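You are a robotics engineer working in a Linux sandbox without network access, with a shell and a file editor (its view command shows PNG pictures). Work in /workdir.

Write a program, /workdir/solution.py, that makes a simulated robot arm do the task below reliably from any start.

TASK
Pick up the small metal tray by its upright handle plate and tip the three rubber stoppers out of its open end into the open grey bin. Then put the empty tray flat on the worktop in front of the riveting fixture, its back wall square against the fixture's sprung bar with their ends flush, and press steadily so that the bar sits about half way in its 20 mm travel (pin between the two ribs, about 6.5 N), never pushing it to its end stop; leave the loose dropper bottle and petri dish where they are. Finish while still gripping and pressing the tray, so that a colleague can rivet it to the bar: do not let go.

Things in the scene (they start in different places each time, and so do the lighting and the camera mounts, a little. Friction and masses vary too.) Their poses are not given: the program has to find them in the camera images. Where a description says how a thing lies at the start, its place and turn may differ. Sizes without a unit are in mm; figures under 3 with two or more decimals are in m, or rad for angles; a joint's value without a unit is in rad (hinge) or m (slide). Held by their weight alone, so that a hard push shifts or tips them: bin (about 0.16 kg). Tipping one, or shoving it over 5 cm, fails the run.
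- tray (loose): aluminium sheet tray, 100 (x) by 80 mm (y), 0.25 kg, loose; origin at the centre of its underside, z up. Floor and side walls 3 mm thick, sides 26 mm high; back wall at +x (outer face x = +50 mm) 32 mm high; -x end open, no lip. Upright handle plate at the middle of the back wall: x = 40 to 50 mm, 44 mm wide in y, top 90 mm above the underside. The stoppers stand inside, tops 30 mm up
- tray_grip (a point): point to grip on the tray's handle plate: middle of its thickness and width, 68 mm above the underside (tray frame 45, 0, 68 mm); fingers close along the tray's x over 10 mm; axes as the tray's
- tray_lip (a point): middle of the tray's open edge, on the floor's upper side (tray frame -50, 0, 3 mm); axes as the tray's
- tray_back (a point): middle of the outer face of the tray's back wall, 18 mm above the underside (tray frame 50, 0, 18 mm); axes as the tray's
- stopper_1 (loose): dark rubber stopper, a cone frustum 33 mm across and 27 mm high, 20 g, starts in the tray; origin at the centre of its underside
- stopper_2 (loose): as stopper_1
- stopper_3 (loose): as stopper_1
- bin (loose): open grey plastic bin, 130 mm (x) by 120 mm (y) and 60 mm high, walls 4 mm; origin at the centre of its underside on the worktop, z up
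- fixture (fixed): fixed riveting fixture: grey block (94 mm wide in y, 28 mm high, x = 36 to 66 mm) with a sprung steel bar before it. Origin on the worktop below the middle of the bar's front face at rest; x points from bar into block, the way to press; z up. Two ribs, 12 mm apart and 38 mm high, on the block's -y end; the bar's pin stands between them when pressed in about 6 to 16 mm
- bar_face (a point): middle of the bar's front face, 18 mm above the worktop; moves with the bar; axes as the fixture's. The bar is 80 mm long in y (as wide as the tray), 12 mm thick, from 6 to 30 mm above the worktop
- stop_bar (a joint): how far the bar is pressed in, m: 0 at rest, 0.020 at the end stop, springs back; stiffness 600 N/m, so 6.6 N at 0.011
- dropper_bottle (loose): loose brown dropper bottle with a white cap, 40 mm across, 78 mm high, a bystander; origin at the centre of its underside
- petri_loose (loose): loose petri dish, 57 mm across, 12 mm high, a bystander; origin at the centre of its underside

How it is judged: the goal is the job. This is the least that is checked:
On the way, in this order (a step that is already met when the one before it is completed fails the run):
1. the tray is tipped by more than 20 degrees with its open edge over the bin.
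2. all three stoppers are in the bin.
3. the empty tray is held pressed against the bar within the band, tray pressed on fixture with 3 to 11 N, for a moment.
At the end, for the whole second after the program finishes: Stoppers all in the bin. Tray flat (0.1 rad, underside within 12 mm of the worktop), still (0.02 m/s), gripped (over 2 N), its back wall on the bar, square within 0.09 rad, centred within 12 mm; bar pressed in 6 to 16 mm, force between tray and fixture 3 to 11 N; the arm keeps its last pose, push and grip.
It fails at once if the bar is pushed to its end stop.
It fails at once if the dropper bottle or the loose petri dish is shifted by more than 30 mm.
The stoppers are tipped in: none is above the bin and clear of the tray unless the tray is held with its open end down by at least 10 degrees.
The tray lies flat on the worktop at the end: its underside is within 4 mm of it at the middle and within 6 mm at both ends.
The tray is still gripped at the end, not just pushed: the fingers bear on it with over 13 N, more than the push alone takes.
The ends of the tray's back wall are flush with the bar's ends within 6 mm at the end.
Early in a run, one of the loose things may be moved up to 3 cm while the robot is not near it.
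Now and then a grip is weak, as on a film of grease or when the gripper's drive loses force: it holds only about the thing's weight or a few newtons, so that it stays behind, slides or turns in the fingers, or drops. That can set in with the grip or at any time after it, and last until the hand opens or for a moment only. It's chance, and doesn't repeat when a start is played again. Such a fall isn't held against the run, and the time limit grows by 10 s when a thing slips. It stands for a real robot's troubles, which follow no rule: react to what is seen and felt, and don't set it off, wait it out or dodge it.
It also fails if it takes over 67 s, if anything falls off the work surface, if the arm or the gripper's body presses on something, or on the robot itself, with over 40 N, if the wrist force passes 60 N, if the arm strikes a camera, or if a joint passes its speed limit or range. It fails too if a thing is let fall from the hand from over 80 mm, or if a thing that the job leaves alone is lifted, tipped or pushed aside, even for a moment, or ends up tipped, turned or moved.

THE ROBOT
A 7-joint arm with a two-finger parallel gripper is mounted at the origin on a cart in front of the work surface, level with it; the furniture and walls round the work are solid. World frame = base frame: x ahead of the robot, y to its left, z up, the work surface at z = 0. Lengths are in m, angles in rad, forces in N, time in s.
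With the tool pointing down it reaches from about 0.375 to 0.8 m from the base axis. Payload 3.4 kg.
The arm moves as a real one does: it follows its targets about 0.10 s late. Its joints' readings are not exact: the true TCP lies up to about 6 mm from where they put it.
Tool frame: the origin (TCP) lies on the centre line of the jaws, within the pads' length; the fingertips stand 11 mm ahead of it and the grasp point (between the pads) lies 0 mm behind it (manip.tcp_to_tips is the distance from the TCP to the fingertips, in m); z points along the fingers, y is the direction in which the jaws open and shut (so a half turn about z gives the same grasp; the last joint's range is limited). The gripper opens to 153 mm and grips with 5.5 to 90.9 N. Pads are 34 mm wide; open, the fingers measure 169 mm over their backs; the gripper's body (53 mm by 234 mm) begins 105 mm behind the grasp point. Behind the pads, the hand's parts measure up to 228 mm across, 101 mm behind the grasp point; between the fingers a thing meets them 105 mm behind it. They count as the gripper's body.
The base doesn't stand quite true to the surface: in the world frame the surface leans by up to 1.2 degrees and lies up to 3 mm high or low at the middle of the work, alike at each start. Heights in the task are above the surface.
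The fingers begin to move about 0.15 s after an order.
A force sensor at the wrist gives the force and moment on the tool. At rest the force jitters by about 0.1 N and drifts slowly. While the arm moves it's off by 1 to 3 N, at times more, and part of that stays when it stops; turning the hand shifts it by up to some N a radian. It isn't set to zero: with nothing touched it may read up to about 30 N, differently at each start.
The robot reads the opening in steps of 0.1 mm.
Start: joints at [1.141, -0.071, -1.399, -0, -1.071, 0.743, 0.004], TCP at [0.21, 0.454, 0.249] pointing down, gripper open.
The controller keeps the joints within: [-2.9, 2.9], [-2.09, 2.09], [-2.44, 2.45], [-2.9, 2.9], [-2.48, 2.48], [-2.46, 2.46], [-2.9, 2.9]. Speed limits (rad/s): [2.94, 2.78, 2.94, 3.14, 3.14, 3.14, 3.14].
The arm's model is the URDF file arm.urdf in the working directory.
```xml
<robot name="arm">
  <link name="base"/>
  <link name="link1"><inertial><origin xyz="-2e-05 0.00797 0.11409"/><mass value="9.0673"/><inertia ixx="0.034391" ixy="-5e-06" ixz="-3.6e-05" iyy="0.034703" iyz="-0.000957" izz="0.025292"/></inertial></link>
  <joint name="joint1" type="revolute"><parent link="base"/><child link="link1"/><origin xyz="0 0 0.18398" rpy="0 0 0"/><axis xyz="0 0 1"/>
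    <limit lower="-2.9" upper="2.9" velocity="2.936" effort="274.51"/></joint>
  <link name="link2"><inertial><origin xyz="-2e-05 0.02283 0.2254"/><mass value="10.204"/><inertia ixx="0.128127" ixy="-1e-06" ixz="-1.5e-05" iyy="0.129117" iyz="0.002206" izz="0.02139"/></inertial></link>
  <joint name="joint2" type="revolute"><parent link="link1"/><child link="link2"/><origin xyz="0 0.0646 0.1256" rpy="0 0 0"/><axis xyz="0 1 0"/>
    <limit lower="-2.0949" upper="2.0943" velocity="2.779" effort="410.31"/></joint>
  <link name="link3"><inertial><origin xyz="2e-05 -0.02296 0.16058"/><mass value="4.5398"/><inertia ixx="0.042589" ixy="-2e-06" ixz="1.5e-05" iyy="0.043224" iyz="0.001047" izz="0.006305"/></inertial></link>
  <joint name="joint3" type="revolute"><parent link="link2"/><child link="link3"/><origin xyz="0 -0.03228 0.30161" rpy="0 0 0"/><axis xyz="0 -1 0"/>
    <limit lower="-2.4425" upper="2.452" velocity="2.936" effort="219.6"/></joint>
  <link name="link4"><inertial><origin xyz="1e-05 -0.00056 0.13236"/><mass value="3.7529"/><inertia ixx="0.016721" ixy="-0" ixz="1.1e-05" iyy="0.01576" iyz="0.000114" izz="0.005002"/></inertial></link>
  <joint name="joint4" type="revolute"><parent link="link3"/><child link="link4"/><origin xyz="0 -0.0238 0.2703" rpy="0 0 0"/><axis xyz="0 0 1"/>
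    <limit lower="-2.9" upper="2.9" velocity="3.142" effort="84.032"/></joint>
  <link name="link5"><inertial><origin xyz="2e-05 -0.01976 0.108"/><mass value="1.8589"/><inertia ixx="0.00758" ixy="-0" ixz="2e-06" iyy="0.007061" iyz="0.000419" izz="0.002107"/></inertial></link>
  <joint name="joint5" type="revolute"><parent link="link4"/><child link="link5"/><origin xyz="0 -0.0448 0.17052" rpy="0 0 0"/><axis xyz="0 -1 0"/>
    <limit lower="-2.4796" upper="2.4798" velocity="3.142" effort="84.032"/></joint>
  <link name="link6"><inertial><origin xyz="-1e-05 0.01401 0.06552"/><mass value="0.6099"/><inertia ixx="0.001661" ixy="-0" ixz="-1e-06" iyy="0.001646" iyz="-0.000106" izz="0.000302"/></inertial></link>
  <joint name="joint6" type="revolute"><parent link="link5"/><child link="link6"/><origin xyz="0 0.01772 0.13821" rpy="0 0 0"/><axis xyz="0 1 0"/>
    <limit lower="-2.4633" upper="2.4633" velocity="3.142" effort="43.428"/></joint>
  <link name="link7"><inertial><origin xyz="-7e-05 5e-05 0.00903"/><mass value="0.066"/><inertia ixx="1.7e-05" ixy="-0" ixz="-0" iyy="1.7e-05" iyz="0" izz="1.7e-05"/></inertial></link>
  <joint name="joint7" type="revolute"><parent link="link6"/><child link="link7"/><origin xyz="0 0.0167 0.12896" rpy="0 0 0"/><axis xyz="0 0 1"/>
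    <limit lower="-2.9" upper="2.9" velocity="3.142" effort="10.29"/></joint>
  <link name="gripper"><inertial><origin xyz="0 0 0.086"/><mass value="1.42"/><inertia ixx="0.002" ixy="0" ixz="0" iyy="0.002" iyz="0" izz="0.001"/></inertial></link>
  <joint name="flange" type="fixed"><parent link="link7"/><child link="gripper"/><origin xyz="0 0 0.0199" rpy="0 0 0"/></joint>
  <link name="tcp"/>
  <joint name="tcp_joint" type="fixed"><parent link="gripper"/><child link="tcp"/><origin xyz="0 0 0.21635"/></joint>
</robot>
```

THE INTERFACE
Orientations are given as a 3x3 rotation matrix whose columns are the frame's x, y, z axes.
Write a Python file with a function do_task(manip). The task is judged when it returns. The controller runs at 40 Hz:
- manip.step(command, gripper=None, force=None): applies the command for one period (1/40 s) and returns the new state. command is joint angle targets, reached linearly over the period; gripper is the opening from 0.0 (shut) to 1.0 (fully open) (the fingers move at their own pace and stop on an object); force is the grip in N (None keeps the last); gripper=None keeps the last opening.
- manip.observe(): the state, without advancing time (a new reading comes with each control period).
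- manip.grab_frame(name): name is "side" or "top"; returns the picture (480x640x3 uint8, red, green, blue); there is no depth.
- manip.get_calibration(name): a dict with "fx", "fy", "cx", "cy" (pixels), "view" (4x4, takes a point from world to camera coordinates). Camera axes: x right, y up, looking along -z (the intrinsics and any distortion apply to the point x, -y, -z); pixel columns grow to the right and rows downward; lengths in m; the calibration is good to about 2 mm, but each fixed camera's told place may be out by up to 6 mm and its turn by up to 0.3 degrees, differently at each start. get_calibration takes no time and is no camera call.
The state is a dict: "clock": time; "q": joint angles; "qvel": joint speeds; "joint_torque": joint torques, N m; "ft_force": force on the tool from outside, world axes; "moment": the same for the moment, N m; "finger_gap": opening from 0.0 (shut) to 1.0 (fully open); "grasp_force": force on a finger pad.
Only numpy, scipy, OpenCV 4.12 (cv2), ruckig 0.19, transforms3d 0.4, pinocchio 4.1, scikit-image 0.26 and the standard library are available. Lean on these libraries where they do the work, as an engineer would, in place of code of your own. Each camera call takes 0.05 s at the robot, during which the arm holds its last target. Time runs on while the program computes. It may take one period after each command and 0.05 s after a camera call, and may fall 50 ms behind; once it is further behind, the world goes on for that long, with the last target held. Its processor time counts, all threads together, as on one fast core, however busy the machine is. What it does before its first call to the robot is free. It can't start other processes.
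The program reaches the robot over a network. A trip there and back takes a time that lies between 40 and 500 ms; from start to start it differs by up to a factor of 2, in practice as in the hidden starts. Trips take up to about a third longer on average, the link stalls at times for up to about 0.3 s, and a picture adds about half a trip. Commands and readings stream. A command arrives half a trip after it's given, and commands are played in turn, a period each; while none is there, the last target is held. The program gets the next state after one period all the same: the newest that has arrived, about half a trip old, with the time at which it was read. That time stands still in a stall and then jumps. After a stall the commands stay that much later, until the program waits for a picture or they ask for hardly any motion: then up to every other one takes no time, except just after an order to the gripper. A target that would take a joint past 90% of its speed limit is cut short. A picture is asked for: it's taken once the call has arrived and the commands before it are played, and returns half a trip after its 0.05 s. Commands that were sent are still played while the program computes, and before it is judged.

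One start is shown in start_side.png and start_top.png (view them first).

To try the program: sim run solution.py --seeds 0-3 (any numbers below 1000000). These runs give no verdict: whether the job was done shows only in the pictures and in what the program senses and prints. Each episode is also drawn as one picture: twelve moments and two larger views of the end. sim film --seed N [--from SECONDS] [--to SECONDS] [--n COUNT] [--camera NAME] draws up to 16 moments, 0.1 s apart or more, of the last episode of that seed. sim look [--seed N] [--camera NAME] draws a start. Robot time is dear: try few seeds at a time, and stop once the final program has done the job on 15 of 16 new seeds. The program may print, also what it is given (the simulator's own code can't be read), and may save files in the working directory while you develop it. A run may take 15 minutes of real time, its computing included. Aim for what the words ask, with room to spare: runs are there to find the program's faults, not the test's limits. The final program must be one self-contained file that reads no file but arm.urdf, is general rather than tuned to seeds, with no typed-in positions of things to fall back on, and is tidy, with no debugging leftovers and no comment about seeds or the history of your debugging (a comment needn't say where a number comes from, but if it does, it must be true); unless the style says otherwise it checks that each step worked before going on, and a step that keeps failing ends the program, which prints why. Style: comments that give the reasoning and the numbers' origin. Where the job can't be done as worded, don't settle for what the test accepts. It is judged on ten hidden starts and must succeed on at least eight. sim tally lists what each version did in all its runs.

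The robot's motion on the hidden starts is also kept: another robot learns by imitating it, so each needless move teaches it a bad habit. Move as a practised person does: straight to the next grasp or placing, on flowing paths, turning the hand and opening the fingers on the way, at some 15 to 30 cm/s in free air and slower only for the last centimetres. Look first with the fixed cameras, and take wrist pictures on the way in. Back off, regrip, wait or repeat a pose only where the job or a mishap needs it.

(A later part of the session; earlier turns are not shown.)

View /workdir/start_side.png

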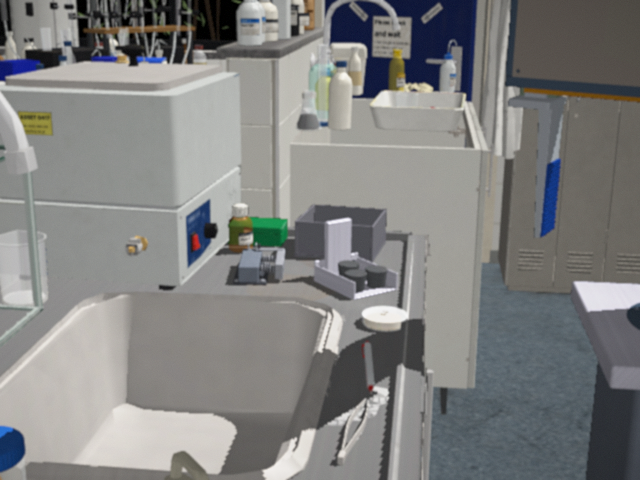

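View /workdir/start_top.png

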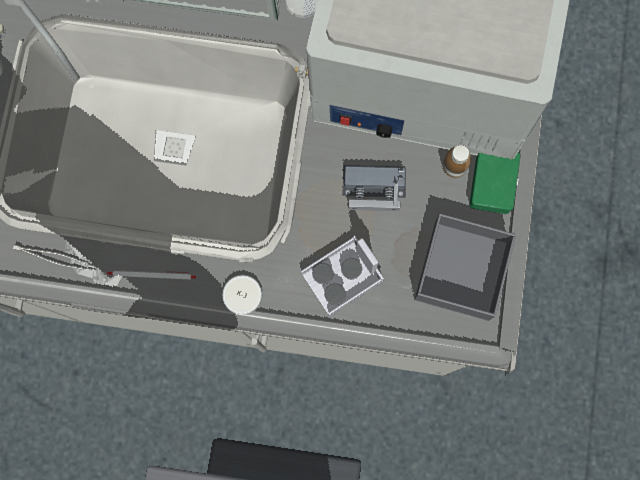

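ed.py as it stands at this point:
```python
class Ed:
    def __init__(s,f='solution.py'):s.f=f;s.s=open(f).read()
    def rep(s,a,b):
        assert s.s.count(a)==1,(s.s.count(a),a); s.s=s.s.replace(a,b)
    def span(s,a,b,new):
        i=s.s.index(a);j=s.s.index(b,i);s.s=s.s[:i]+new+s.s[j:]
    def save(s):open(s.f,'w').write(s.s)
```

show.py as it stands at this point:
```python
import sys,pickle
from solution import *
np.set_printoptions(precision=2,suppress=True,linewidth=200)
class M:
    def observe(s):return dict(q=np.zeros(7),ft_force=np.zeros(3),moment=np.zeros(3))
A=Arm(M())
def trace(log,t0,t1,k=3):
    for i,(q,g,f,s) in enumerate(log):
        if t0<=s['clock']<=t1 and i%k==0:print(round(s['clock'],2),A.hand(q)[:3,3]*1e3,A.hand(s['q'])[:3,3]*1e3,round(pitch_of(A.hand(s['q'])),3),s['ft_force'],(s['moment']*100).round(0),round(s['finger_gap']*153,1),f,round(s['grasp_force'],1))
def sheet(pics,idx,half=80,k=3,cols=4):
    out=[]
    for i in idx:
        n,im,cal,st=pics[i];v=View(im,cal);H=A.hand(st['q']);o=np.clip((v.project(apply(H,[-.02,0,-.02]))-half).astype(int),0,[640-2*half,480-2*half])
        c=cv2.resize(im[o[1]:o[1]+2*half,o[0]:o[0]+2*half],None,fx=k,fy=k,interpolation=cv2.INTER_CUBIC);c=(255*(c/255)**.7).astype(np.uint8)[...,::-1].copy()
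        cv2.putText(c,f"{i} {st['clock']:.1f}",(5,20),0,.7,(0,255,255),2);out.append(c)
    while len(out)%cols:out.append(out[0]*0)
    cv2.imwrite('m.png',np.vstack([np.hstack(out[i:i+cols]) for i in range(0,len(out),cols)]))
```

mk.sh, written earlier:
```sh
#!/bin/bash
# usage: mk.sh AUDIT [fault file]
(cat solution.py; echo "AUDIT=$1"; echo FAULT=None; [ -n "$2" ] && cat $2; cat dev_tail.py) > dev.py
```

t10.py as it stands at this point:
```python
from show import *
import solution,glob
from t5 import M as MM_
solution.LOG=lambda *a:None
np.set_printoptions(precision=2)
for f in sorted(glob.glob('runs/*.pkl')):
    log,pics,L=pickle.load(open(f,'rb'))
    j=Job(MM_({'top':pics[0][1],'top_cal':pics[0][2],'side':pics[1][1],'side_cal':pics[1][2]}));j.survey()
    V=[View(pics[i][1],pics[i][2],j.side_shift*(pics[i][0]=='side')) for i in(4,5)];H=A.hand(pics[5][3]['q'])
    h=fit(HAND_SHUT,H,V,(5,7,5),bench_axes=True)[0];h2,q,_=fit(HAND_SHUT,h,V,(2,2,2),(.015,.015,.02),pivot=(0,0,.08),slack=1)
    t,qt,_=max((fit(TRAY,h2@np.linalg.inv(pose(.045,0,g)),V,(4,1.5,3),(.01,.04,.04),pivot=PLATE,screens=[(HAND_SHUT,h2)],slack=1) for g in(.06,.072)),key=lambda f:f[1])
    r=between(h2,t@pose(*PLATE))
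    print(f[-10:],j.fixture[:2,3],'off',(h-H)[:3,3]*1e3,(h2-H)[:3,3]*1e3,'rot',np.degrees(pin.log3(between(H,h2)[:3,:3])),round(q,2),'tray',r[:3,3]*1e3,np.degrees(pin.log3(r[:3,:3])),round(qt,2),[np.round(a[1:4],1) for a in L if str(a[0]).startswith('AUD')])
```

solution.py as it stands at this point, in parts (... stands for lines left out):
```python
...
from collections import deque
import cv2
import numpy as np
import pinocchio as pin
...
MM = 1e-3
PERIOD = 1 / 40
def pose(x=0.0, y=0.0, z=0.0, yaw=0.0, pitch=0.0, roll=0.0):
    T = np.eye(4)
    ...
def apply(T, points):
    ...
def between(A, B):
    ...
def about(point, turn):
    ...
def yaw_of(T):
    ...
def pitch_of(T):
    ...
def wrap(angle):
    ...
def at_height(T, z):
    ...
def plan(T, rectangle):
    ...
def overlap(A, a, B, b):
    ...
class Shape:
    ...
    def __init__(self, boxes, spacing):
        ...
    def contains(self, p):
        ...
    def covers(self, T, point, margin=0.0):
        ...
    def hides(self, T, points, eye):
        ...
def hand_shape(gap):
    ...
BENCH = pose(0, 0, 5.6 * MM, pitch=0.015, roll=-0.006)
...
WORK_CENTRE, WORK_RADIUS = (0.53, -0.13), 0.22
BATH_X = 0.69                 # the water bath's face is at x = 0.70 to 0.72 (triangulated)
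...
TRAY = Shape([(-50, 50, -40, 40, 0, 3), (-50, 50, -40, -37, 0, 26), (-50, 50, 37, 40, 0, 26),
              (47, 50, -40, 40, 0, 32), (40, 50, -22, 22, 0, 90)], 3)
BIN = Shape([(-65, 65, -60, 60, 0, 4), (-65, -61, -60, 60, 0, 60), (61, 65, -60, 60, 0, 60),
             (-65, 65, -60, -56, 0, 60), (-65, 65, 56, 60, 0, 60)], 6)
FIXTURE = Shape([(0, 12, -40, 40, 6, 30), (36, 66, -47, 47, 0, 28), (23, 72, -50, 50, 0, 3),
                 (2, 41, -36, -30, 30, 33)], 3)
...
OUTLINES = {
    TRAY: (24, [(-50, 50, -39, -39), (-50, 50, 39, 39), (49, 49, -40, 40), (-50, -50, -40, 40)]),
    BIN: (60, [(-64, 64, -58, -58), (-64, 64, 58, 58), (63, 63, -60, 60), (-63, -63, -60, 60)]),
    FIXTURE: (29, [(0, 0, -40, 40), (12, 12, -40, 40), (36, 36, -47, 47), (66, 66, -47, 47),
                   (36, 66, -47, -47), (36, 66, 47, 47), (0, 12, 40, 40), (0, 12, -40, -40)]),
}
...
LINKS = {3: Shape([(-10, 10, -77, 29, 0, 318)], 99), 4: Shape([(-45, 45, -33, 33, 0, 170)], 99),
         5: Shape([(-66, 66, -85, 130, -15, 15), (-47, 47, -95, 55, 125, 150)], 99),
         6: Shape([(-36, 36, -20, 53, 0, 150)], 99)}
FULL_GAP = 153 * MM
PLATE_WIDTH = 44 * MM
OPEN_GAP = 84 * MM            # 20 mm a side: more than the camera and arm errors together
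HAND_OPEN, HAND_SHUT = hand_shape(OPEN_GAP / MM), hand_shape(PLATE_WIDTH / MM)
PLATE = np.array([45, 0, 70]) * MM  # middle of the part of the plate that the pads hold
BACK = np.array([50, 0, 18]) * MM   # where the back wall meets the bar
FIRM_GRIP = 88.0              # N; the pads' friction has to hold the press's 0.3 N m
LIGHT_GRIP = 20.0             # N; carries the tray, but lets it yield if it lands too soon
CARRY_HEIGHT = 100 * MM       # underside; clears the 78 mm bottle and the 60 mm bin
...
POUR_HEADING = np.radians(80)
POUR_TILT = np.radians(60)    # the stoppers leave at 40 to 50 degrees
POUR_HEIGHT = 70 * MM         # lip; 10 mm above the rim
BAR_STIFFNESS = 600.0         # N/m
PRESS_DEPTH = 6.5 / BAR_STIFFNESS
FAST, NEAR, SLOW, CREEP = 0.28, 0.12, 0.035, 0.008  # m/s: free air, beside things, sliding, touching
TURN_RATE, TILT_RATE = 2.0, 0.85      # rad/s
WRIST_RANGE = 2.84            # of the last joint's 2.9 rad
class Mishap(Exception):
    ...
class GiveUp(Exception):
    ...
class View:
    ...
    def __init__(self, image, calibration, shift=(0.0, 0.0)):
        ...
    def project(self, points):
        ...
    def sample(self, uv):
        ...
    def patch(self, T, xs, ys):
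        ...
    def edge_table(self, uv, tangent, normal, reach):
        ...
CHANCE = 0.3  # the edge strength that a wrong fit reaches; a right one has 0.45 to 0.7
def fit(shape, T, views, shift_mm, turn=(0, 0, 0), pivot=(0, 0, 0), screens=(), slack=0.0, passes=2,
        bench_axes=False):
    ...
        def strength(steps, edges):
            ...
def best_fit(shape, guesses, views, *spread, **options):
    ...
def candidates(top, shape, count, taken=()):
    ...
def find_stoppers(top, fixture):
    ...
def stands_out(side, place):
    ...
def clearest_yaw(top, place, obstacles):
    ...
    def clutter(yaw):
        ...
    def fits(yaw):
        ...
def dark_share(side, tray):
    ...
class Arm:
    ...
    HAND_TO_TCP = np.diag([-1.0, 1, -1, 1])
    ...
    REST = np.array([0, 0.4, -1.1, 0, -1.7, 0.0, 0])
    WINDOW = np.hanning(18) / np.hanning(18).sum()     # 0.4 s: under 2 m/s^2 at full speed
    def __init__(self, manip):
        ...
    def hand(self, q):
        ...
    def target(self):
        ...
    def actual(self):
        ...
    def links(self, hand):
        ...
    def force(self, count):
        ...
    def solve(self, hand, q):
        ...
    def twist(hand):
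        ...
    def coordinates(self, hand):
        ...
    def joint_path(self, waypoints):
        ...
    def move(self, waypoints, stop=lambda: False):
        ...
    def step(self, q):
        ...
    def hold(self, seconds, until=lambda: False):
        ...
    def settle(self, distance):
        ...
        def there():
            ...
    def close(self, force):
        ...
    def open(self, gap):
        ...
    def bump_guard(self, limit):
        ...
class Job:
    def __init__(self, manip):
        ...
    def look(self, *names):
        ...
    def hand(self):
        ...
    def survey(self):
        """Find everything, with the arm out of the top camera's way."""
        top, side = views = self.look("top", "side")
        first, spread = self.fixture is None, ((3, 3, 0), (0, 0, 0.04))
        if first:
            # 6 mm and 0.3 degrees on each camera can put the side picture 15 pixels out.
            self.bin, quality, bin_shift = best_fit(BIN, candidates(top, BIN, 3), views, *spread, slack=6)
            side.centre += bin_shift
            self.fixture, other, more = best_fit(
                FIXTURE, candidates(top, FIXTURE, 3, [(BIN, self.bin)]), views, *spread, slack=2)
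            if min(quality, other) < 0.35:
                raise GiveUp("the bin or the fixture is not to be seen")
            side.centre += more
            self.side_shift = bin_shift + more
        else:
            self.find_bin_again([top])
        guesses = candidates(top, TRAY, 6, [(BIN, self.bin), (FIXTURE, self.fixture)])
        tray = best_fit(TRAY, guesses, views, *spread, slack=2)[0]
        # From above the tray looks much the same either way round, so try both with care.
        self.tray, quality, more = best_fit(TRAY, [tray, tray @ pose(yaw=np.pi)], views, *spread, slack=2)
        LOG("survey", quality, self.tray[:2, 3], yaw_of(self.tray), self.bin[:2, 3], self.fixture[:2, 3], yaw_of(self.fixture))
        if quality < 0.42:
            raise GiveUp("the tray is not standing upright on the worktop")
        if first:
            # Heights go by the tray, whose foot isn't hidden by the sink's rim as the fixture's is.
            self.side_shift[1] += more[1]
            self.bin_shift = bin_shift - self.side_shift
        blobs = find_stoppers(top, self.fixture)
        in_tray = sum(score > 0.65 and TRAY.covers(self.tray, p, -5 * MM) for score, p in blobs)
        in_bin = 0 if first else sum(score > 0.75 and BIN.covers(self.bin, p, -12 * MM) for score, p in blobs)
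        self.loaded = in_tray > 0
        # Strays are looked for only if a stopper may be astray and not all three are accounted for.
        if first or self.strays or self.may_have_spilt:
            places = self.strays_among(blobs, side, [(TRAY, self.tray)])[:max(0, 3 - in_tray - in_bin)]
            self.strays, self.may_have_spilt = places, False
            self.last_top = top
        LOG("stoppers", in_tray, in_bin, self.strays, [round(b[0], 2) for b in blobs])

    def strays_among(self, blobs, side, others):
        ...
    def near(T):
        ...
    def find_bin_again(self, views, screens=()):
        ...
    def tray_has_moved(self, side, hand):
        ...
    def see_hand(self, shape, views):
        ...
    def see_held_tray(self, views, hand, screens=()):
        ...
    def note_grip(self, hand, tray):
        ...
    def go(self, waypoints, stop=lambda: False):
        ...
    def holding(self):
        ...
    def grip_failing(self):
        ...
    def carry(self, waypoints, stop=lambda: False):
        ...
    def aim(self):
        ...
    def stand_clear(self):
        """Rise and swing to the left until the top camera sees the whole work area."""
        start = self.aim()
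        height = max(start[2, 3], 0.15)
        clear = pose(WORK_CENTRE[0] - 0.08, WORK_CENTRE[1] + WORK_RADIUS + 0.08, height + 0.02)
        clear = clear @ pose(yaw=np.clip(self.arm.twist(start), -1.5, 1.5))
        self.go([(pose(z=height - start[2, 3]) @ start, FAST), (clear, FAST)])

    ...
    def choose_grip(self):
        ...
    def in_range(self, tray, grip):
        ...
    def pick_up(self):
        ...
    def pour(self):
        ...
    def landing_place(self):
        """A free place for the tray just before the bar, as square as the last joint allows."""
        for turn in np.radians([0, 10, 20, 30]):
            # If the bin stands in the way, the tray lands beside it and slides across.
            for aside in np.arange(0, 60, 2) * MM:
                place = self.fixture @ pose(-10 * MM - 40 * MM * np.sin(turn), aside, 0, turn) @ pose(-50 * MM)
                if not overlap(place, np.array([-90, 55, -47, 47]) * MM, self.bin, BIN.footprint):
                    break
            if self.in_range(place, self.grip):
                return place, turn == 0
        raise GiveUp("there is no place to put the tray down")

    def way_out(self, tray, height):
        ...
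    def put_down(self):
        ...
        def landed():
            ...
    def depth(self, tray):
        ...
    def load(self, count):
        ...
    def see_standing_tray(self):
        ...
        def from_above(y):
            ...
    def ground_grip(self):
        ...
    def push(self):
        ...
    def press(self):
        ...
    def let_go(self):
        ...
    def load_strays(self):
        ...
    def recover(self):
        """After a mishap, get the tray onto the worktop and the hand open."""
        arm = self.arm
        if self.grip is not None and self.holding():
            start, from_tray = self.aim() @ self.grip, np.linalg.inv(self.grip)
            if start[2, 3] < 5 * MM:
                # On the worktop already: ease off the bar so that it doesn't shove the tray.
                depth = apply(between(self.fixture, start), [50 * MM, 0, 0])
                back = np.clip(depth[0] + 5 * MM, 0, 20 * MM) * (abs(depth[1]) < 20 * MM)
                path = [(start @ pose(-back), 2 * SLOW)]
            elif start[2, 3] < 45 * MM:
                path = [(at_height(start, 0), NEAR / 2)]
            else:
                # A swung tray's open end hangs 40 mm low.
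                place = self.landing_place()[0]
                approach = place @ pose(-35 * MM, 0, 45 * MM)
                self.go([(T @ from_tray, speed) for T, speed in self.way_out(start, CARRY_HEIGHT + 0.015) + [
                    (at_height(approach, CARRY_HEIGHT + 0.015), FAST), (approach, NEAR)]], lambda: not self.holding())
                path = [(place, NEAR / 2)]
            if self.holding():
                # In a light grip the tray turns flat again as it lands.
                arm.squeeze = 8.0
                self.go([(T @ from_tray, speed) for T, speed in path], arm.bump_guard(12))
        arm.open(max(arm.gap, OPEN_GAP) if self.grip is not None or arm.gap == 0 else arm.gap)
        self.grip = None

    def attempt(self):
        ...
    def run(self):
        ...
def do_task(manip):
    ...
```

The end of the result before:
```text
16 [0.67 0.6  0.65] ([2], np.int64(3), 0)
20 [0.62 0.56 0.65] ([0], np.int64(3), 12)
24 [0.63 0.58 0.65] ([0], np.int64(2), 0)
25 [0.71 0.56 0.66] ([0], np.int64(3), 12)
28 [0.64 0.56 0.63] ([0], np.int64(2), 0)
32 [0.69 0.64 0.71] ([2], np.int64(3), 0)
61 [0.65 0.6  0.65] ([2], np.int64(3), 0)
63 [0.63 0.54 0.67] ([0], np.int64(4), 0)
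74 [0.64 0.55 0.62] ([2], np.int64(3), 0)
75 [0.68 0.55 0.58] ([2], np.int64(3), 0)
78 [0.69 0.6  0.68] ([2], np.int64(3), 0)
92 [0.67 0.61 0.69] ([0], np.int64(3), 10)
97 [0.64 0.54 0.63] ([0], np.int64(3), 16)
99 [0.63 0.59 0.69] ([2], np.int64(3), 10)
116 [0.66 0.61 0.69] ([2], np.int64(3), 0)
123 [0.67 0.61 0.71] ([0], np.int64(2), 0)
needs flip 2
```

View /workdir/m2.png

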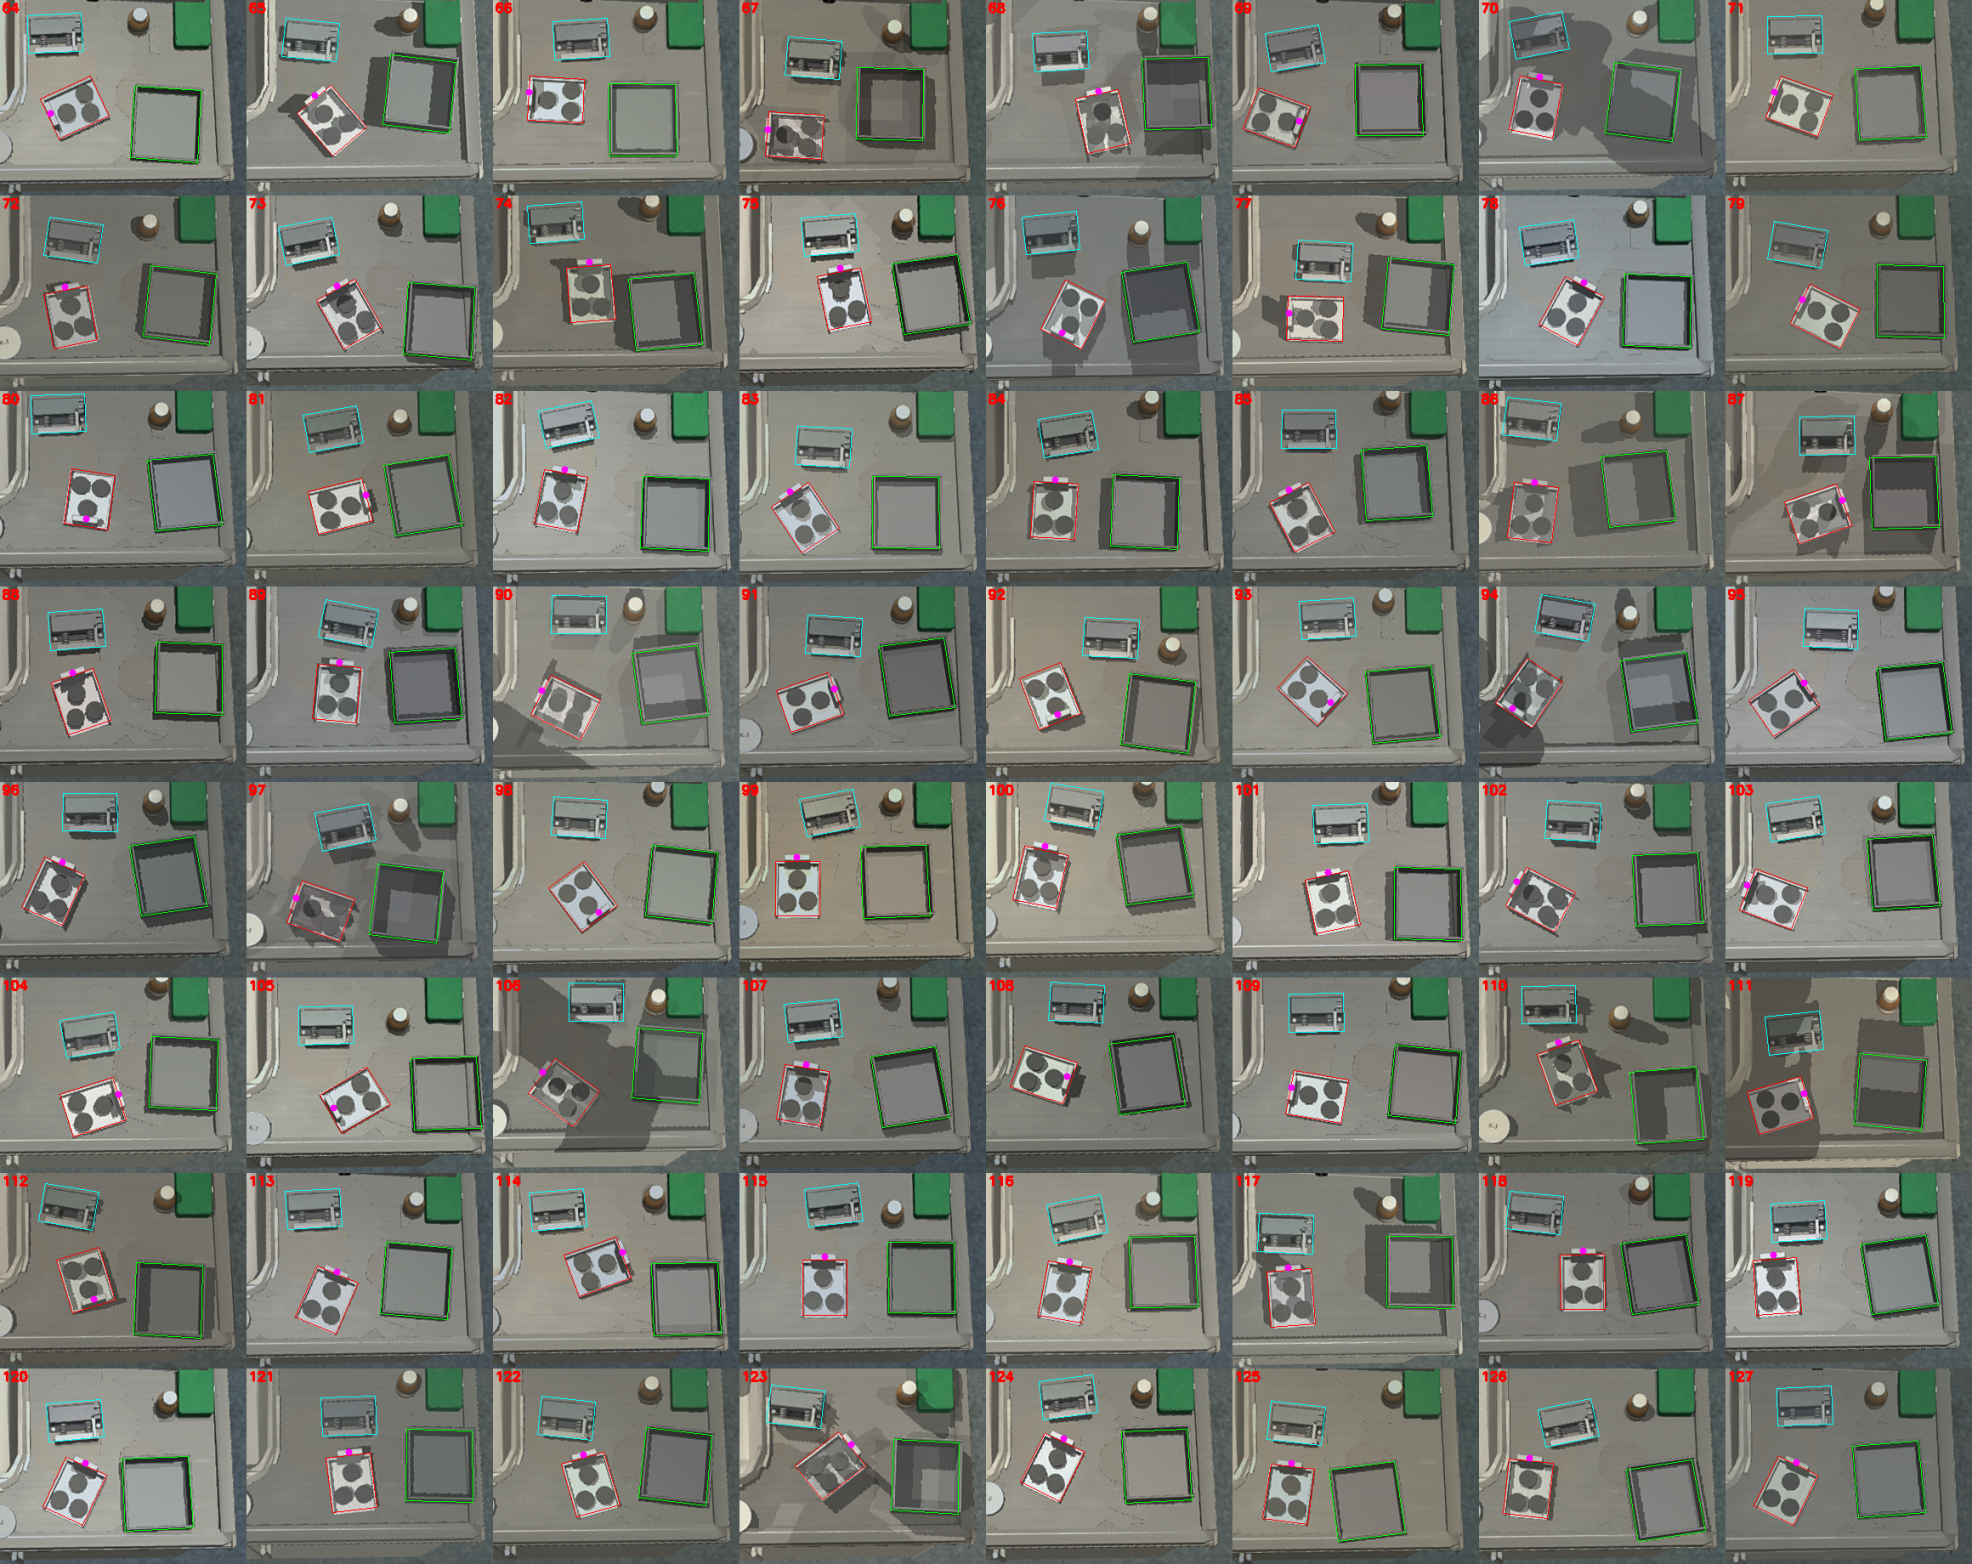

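```bash
cd /workdir; python - <<'E'
from ed import *
e=Ed()
e.rep('''        tray = best_fit(TRAY, guesses, views''','''        tray = best_fit(TRAY, guesses + ([] if first else [self.tray]), views''')
e.rep("        self.loaded = in_tray > 0\n","        self.loaded = first or in_tray > 0\n")
e.rep("height + 0.02)","0.2)")
e.rep('''        arm.open(max(arm.gap, OPEN_GAP) if self.grip is not None or arm.gap == 0 else arm.gap)
        self.grip = None
''','''        if self.grip is not None:
            self.let_go()
        elif arm.gap == 0:
            arm.open(OPEN_GAP)
''')
e.rep('''                if not overlap(place, np.array([-90, 55, -47, 47]) * MM, self.bin, BIN.footprint):
''','''                if not any(overlap(place, np.array(room) * MM, T, rectangle) for room, T, rectangle in obstacles):
''')
e.rep('''        for turn in np.radians([0, 10, 20, 30]):
''','''        # The tray comes in from behind, above the height of a stopper but not of the bin.
        obstacles = [((-90, 55, -47, 47), self.bin, BIN.footprint)]
        obstacles += [((-72, 55, -45, 45), pose(*p), np.array([-17, 17, -17, 17]) * MM) for p in self.strays]
        for turn in np.radians([0, 10, 20, 30]):
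''')
e.span("            # If the bin stands in the way","            if self.in_range(place",'''            # If something stands in the way, the tray lands beside it.
            for aside in sorted(np.arange(-70, 71, 2) * MM, key=abs):
                place = self.fixture @ pose(-10 * MM - 40 * MM * np.sin(turn), aside, 0, turn) @ pose(-50 * MM)
                if not any(overlap(place, np.array(room) * MM, T, rectangle) for room, T, rectangle in obstacles):
                    break
''')
e.save()
E
cat > f_drop.py <<'E'
_S={}
def FAULT(p,g,f):
    j=p.job
    if j.grip is None or j.fixture is None: return g,f
    k=int(abs(j.fixture[1,3])*1e5)%1  if 0 else _S.setdefault('k',int(open('mode.txt').read()))
    t=j.aim()@j.grip;pt=-pitch_of(t);lipd=np.linalg.norm((apply(t,[-.05,0,0])-j.bin[:3,3])[:2])
    cond=[j.loaded and t[2,3]>.085, j.loaded and pt>.3, j.loaded and pt>.95, not j.loaded and pt<.02 and lipd>.1][k]
    if cond and 't' not in _S:_S['t']=p.clock;print('FAULT',k,p.clock)
    if 't' in _S and p.clock<_S['t']+1.0: return 46/153,f
    return g,f
E
LIMIT=17 ./mk.sh 0 f_drop.py
for k in 0 1 2 3; do echo $k > mode.txt; sim run dev.py --seeds $((k+1))-$((k+1)) | grep -v ' hand \| held \|moved'; done
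python - <<'E'
from show import *
import glob
o=[]
for f in sorted(glob.glob('runs/*.pkl'))[-4:]:
    a=pickle.load(open(f,'rb'))[1];i=[i for i in range(2,len(a)-1) if a[i][0]=='top' and a[i+1][0]=='side' and a[i+1][3]['clock']-a[i][3]['clock']<.3][0]
    o.append(np.vstack([cv2.resize(a[i][1][130:370,270:510,::-1],None,fx=2,fy=2,interpolation=cv2.INTER_CUBIC),cv2.resize(a[i+1][1][160:340,220:420,::-1],None,fx=2.4,fy=2.4,interpolation=cv2.INTER_CUBIC)]))
cv2.imwrite('m.png',np.hstack(o))
E
```

View /workdir/m.png

```text
seed 1: ran (18.37 s, 1.1 s of it while the program computed)
  peaks (forces smoothed over 0.04 s; joint_speed as a share of its limit): {'wrist_N': 6.18, 'joint_speed': 0.67}
  printed:
     0.26 survey 0.558 [ 0.473 -0.044] -0.834 [ 0.506 -0.265] [ 0.594 -0.065] 0.046
     0.26 stray? 0.685 [ 0.655 -0.222] False -0.285
     0.26 stoppers 3 0 [] [0.89, 0.88, 0.85, 0.69, 0.67]
     3.53 bin 0.54 [ 0.529 -0.273] 3.008
    FAULT 0 6.125
    Trying again: the grip is failing.
     9.84 bin 0.645 [ 0.529 -0.275] 3.001
     9.84 survey 0.534 [ 0.496 -0.054] -0.741 [ 0.529 -0.275] [ 0.594 -0.065] 0.046
     9.84 stray? 0.704 [ 0.655 -0.22 ] False -0.342
     9.84 stoppers 1 0 [] [0.93, 0.83, 0.7, 0.65, 0.58]
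    11.84 bin 0.599 [ 0.529 -0.274] 3.005
    Stopping dev time limit
    17.02 finished False
    runs/r1799222817876519197.pkl
seed 1 drawn, picture: /workdir/pics/film_41_1.png
1 run
seed 2: ran (12.51 s, 0.87 s of it while the program computed)
  peaks (forces smoothed over 0.04 s; joint_speed as a share of its limit): {'wrist_N': 5.92, 'joint_speed': 0.64}
  printed:
     0.22 survey 0.582 [ 0.494 -0.053] -0.586 [ 0.516 -0.213] [ 0.607 -0.052] -0.166
     0.22 stray? 0.683 [ 0.552 -0.295] True -0.239
     0.22 stray? 0.658 [0.365 0.05 ] False -0.447
     0.22 stoppers 3 0 [] [0.9, 0.82, 0.71, 0.68, 0.68, 0.66]
     3.47 bin 0.576 [ 0.531 -0.2  ] -0.124
    FAULT 1 7.325
    Trying again: the grip is failing.
    10.93 bin 0.603 [ 0.531 -0.202] -0.135
    10.93 survey 0.33 [ 0.667 -0.308] 3.092 [ 0.531 -0.202] [ 0.607 -0.052] -0.166
    Stopping the tray is not standing upright on the worktop
    10.93 finished False
    runs/r1799222839328217781.pkl
seed 2 drawn, picture: /workdir/pics/film_42_2.png
1 run
seed 3: ran (13.97 s, 0.88 s of it while the program computed)
  peaks (forces smoothed over 0.04 s; joint_speed as a share of its limit): {'wrist_N': 5.74, 'joint_speed': 0.66}
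  printed:
     0.26 survey 0.586 [ 0.473 -0.127] -0.082 [ 0.501 -0.283] [ 0.561 -0.054] 0.067
     0.26 stoppers 3 0 [] [0.95, 0.94, 0.94]
     3.65 bin 0.473 [ 0.522 -0.294] -0.058
    FAULT 2 8.1083
    Trying again: the tray has slipped in the fingers.
    12.39 bin 0.56 [ 0.522 -0.292] -0.059
    12.39 survey 0.334 [ 0.654 -0.325] 1.558 [ 0.522 -0.292] [ 0.561 -0.054] 0.067
    Stopping the tray is not standing upright on the worktop
    12.39 finished False
    runs/r1799222863349554552.pkl
seed 3 drawn, picture: /workdir/pics/film_43_3.png
1 run
seed 4: ran (15.59 s, 1.01 s of it while the program computed)
  peaks (forces smoothed over 0.04 s; joint_speed as a share of its limit): {'wrist_N': 22.52, 'joint_speed': 0.74}
  printed:
     0.21 survey 0.611 [ 0.463 -0.125] 1.218 [ 0.453 -0.288] [ 0.591 -0.054] -0.164
     0.21 stoppers 3 0 [] [0.92, 0.92, 0.91, 0.58]
     3.39 bin 0.561 [ 0.47  -0.295] 3.05
     8.51 bin 0.613 [ 0.471 -0.296] 3.044
    FAULT 3 10.4333
    Trying again: the grip is failing.
    14.03 bin 0.679 [ 0.471 -0.296] 3.049
    14.03 survey 0.297 [ 0.646 -0.318] 1.573 [ 0.471 -0.296] [ 0.591 -0.054] -0.164
    Stopping the tray is not standing upright on the worktop
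    14.03 finished False
    runs/r1799222885334889197.pkl
seed 4 drawn, picture: /workdir/pics/film_44_4.png
1 run
```

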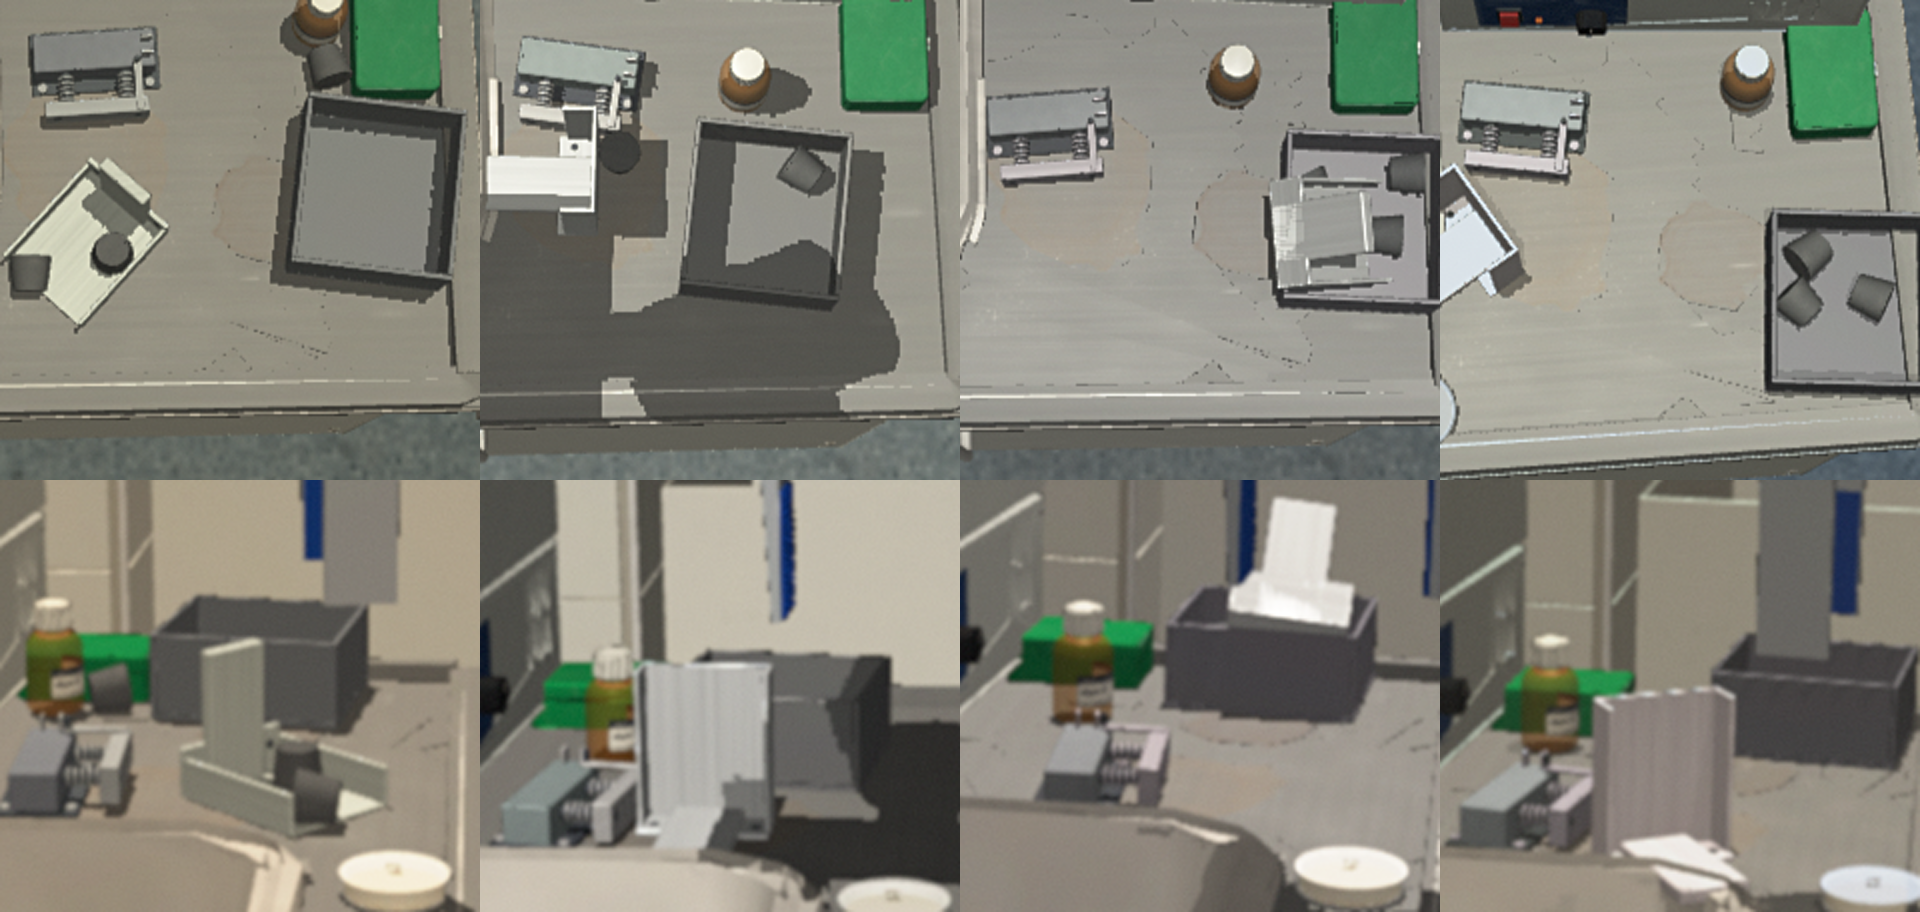

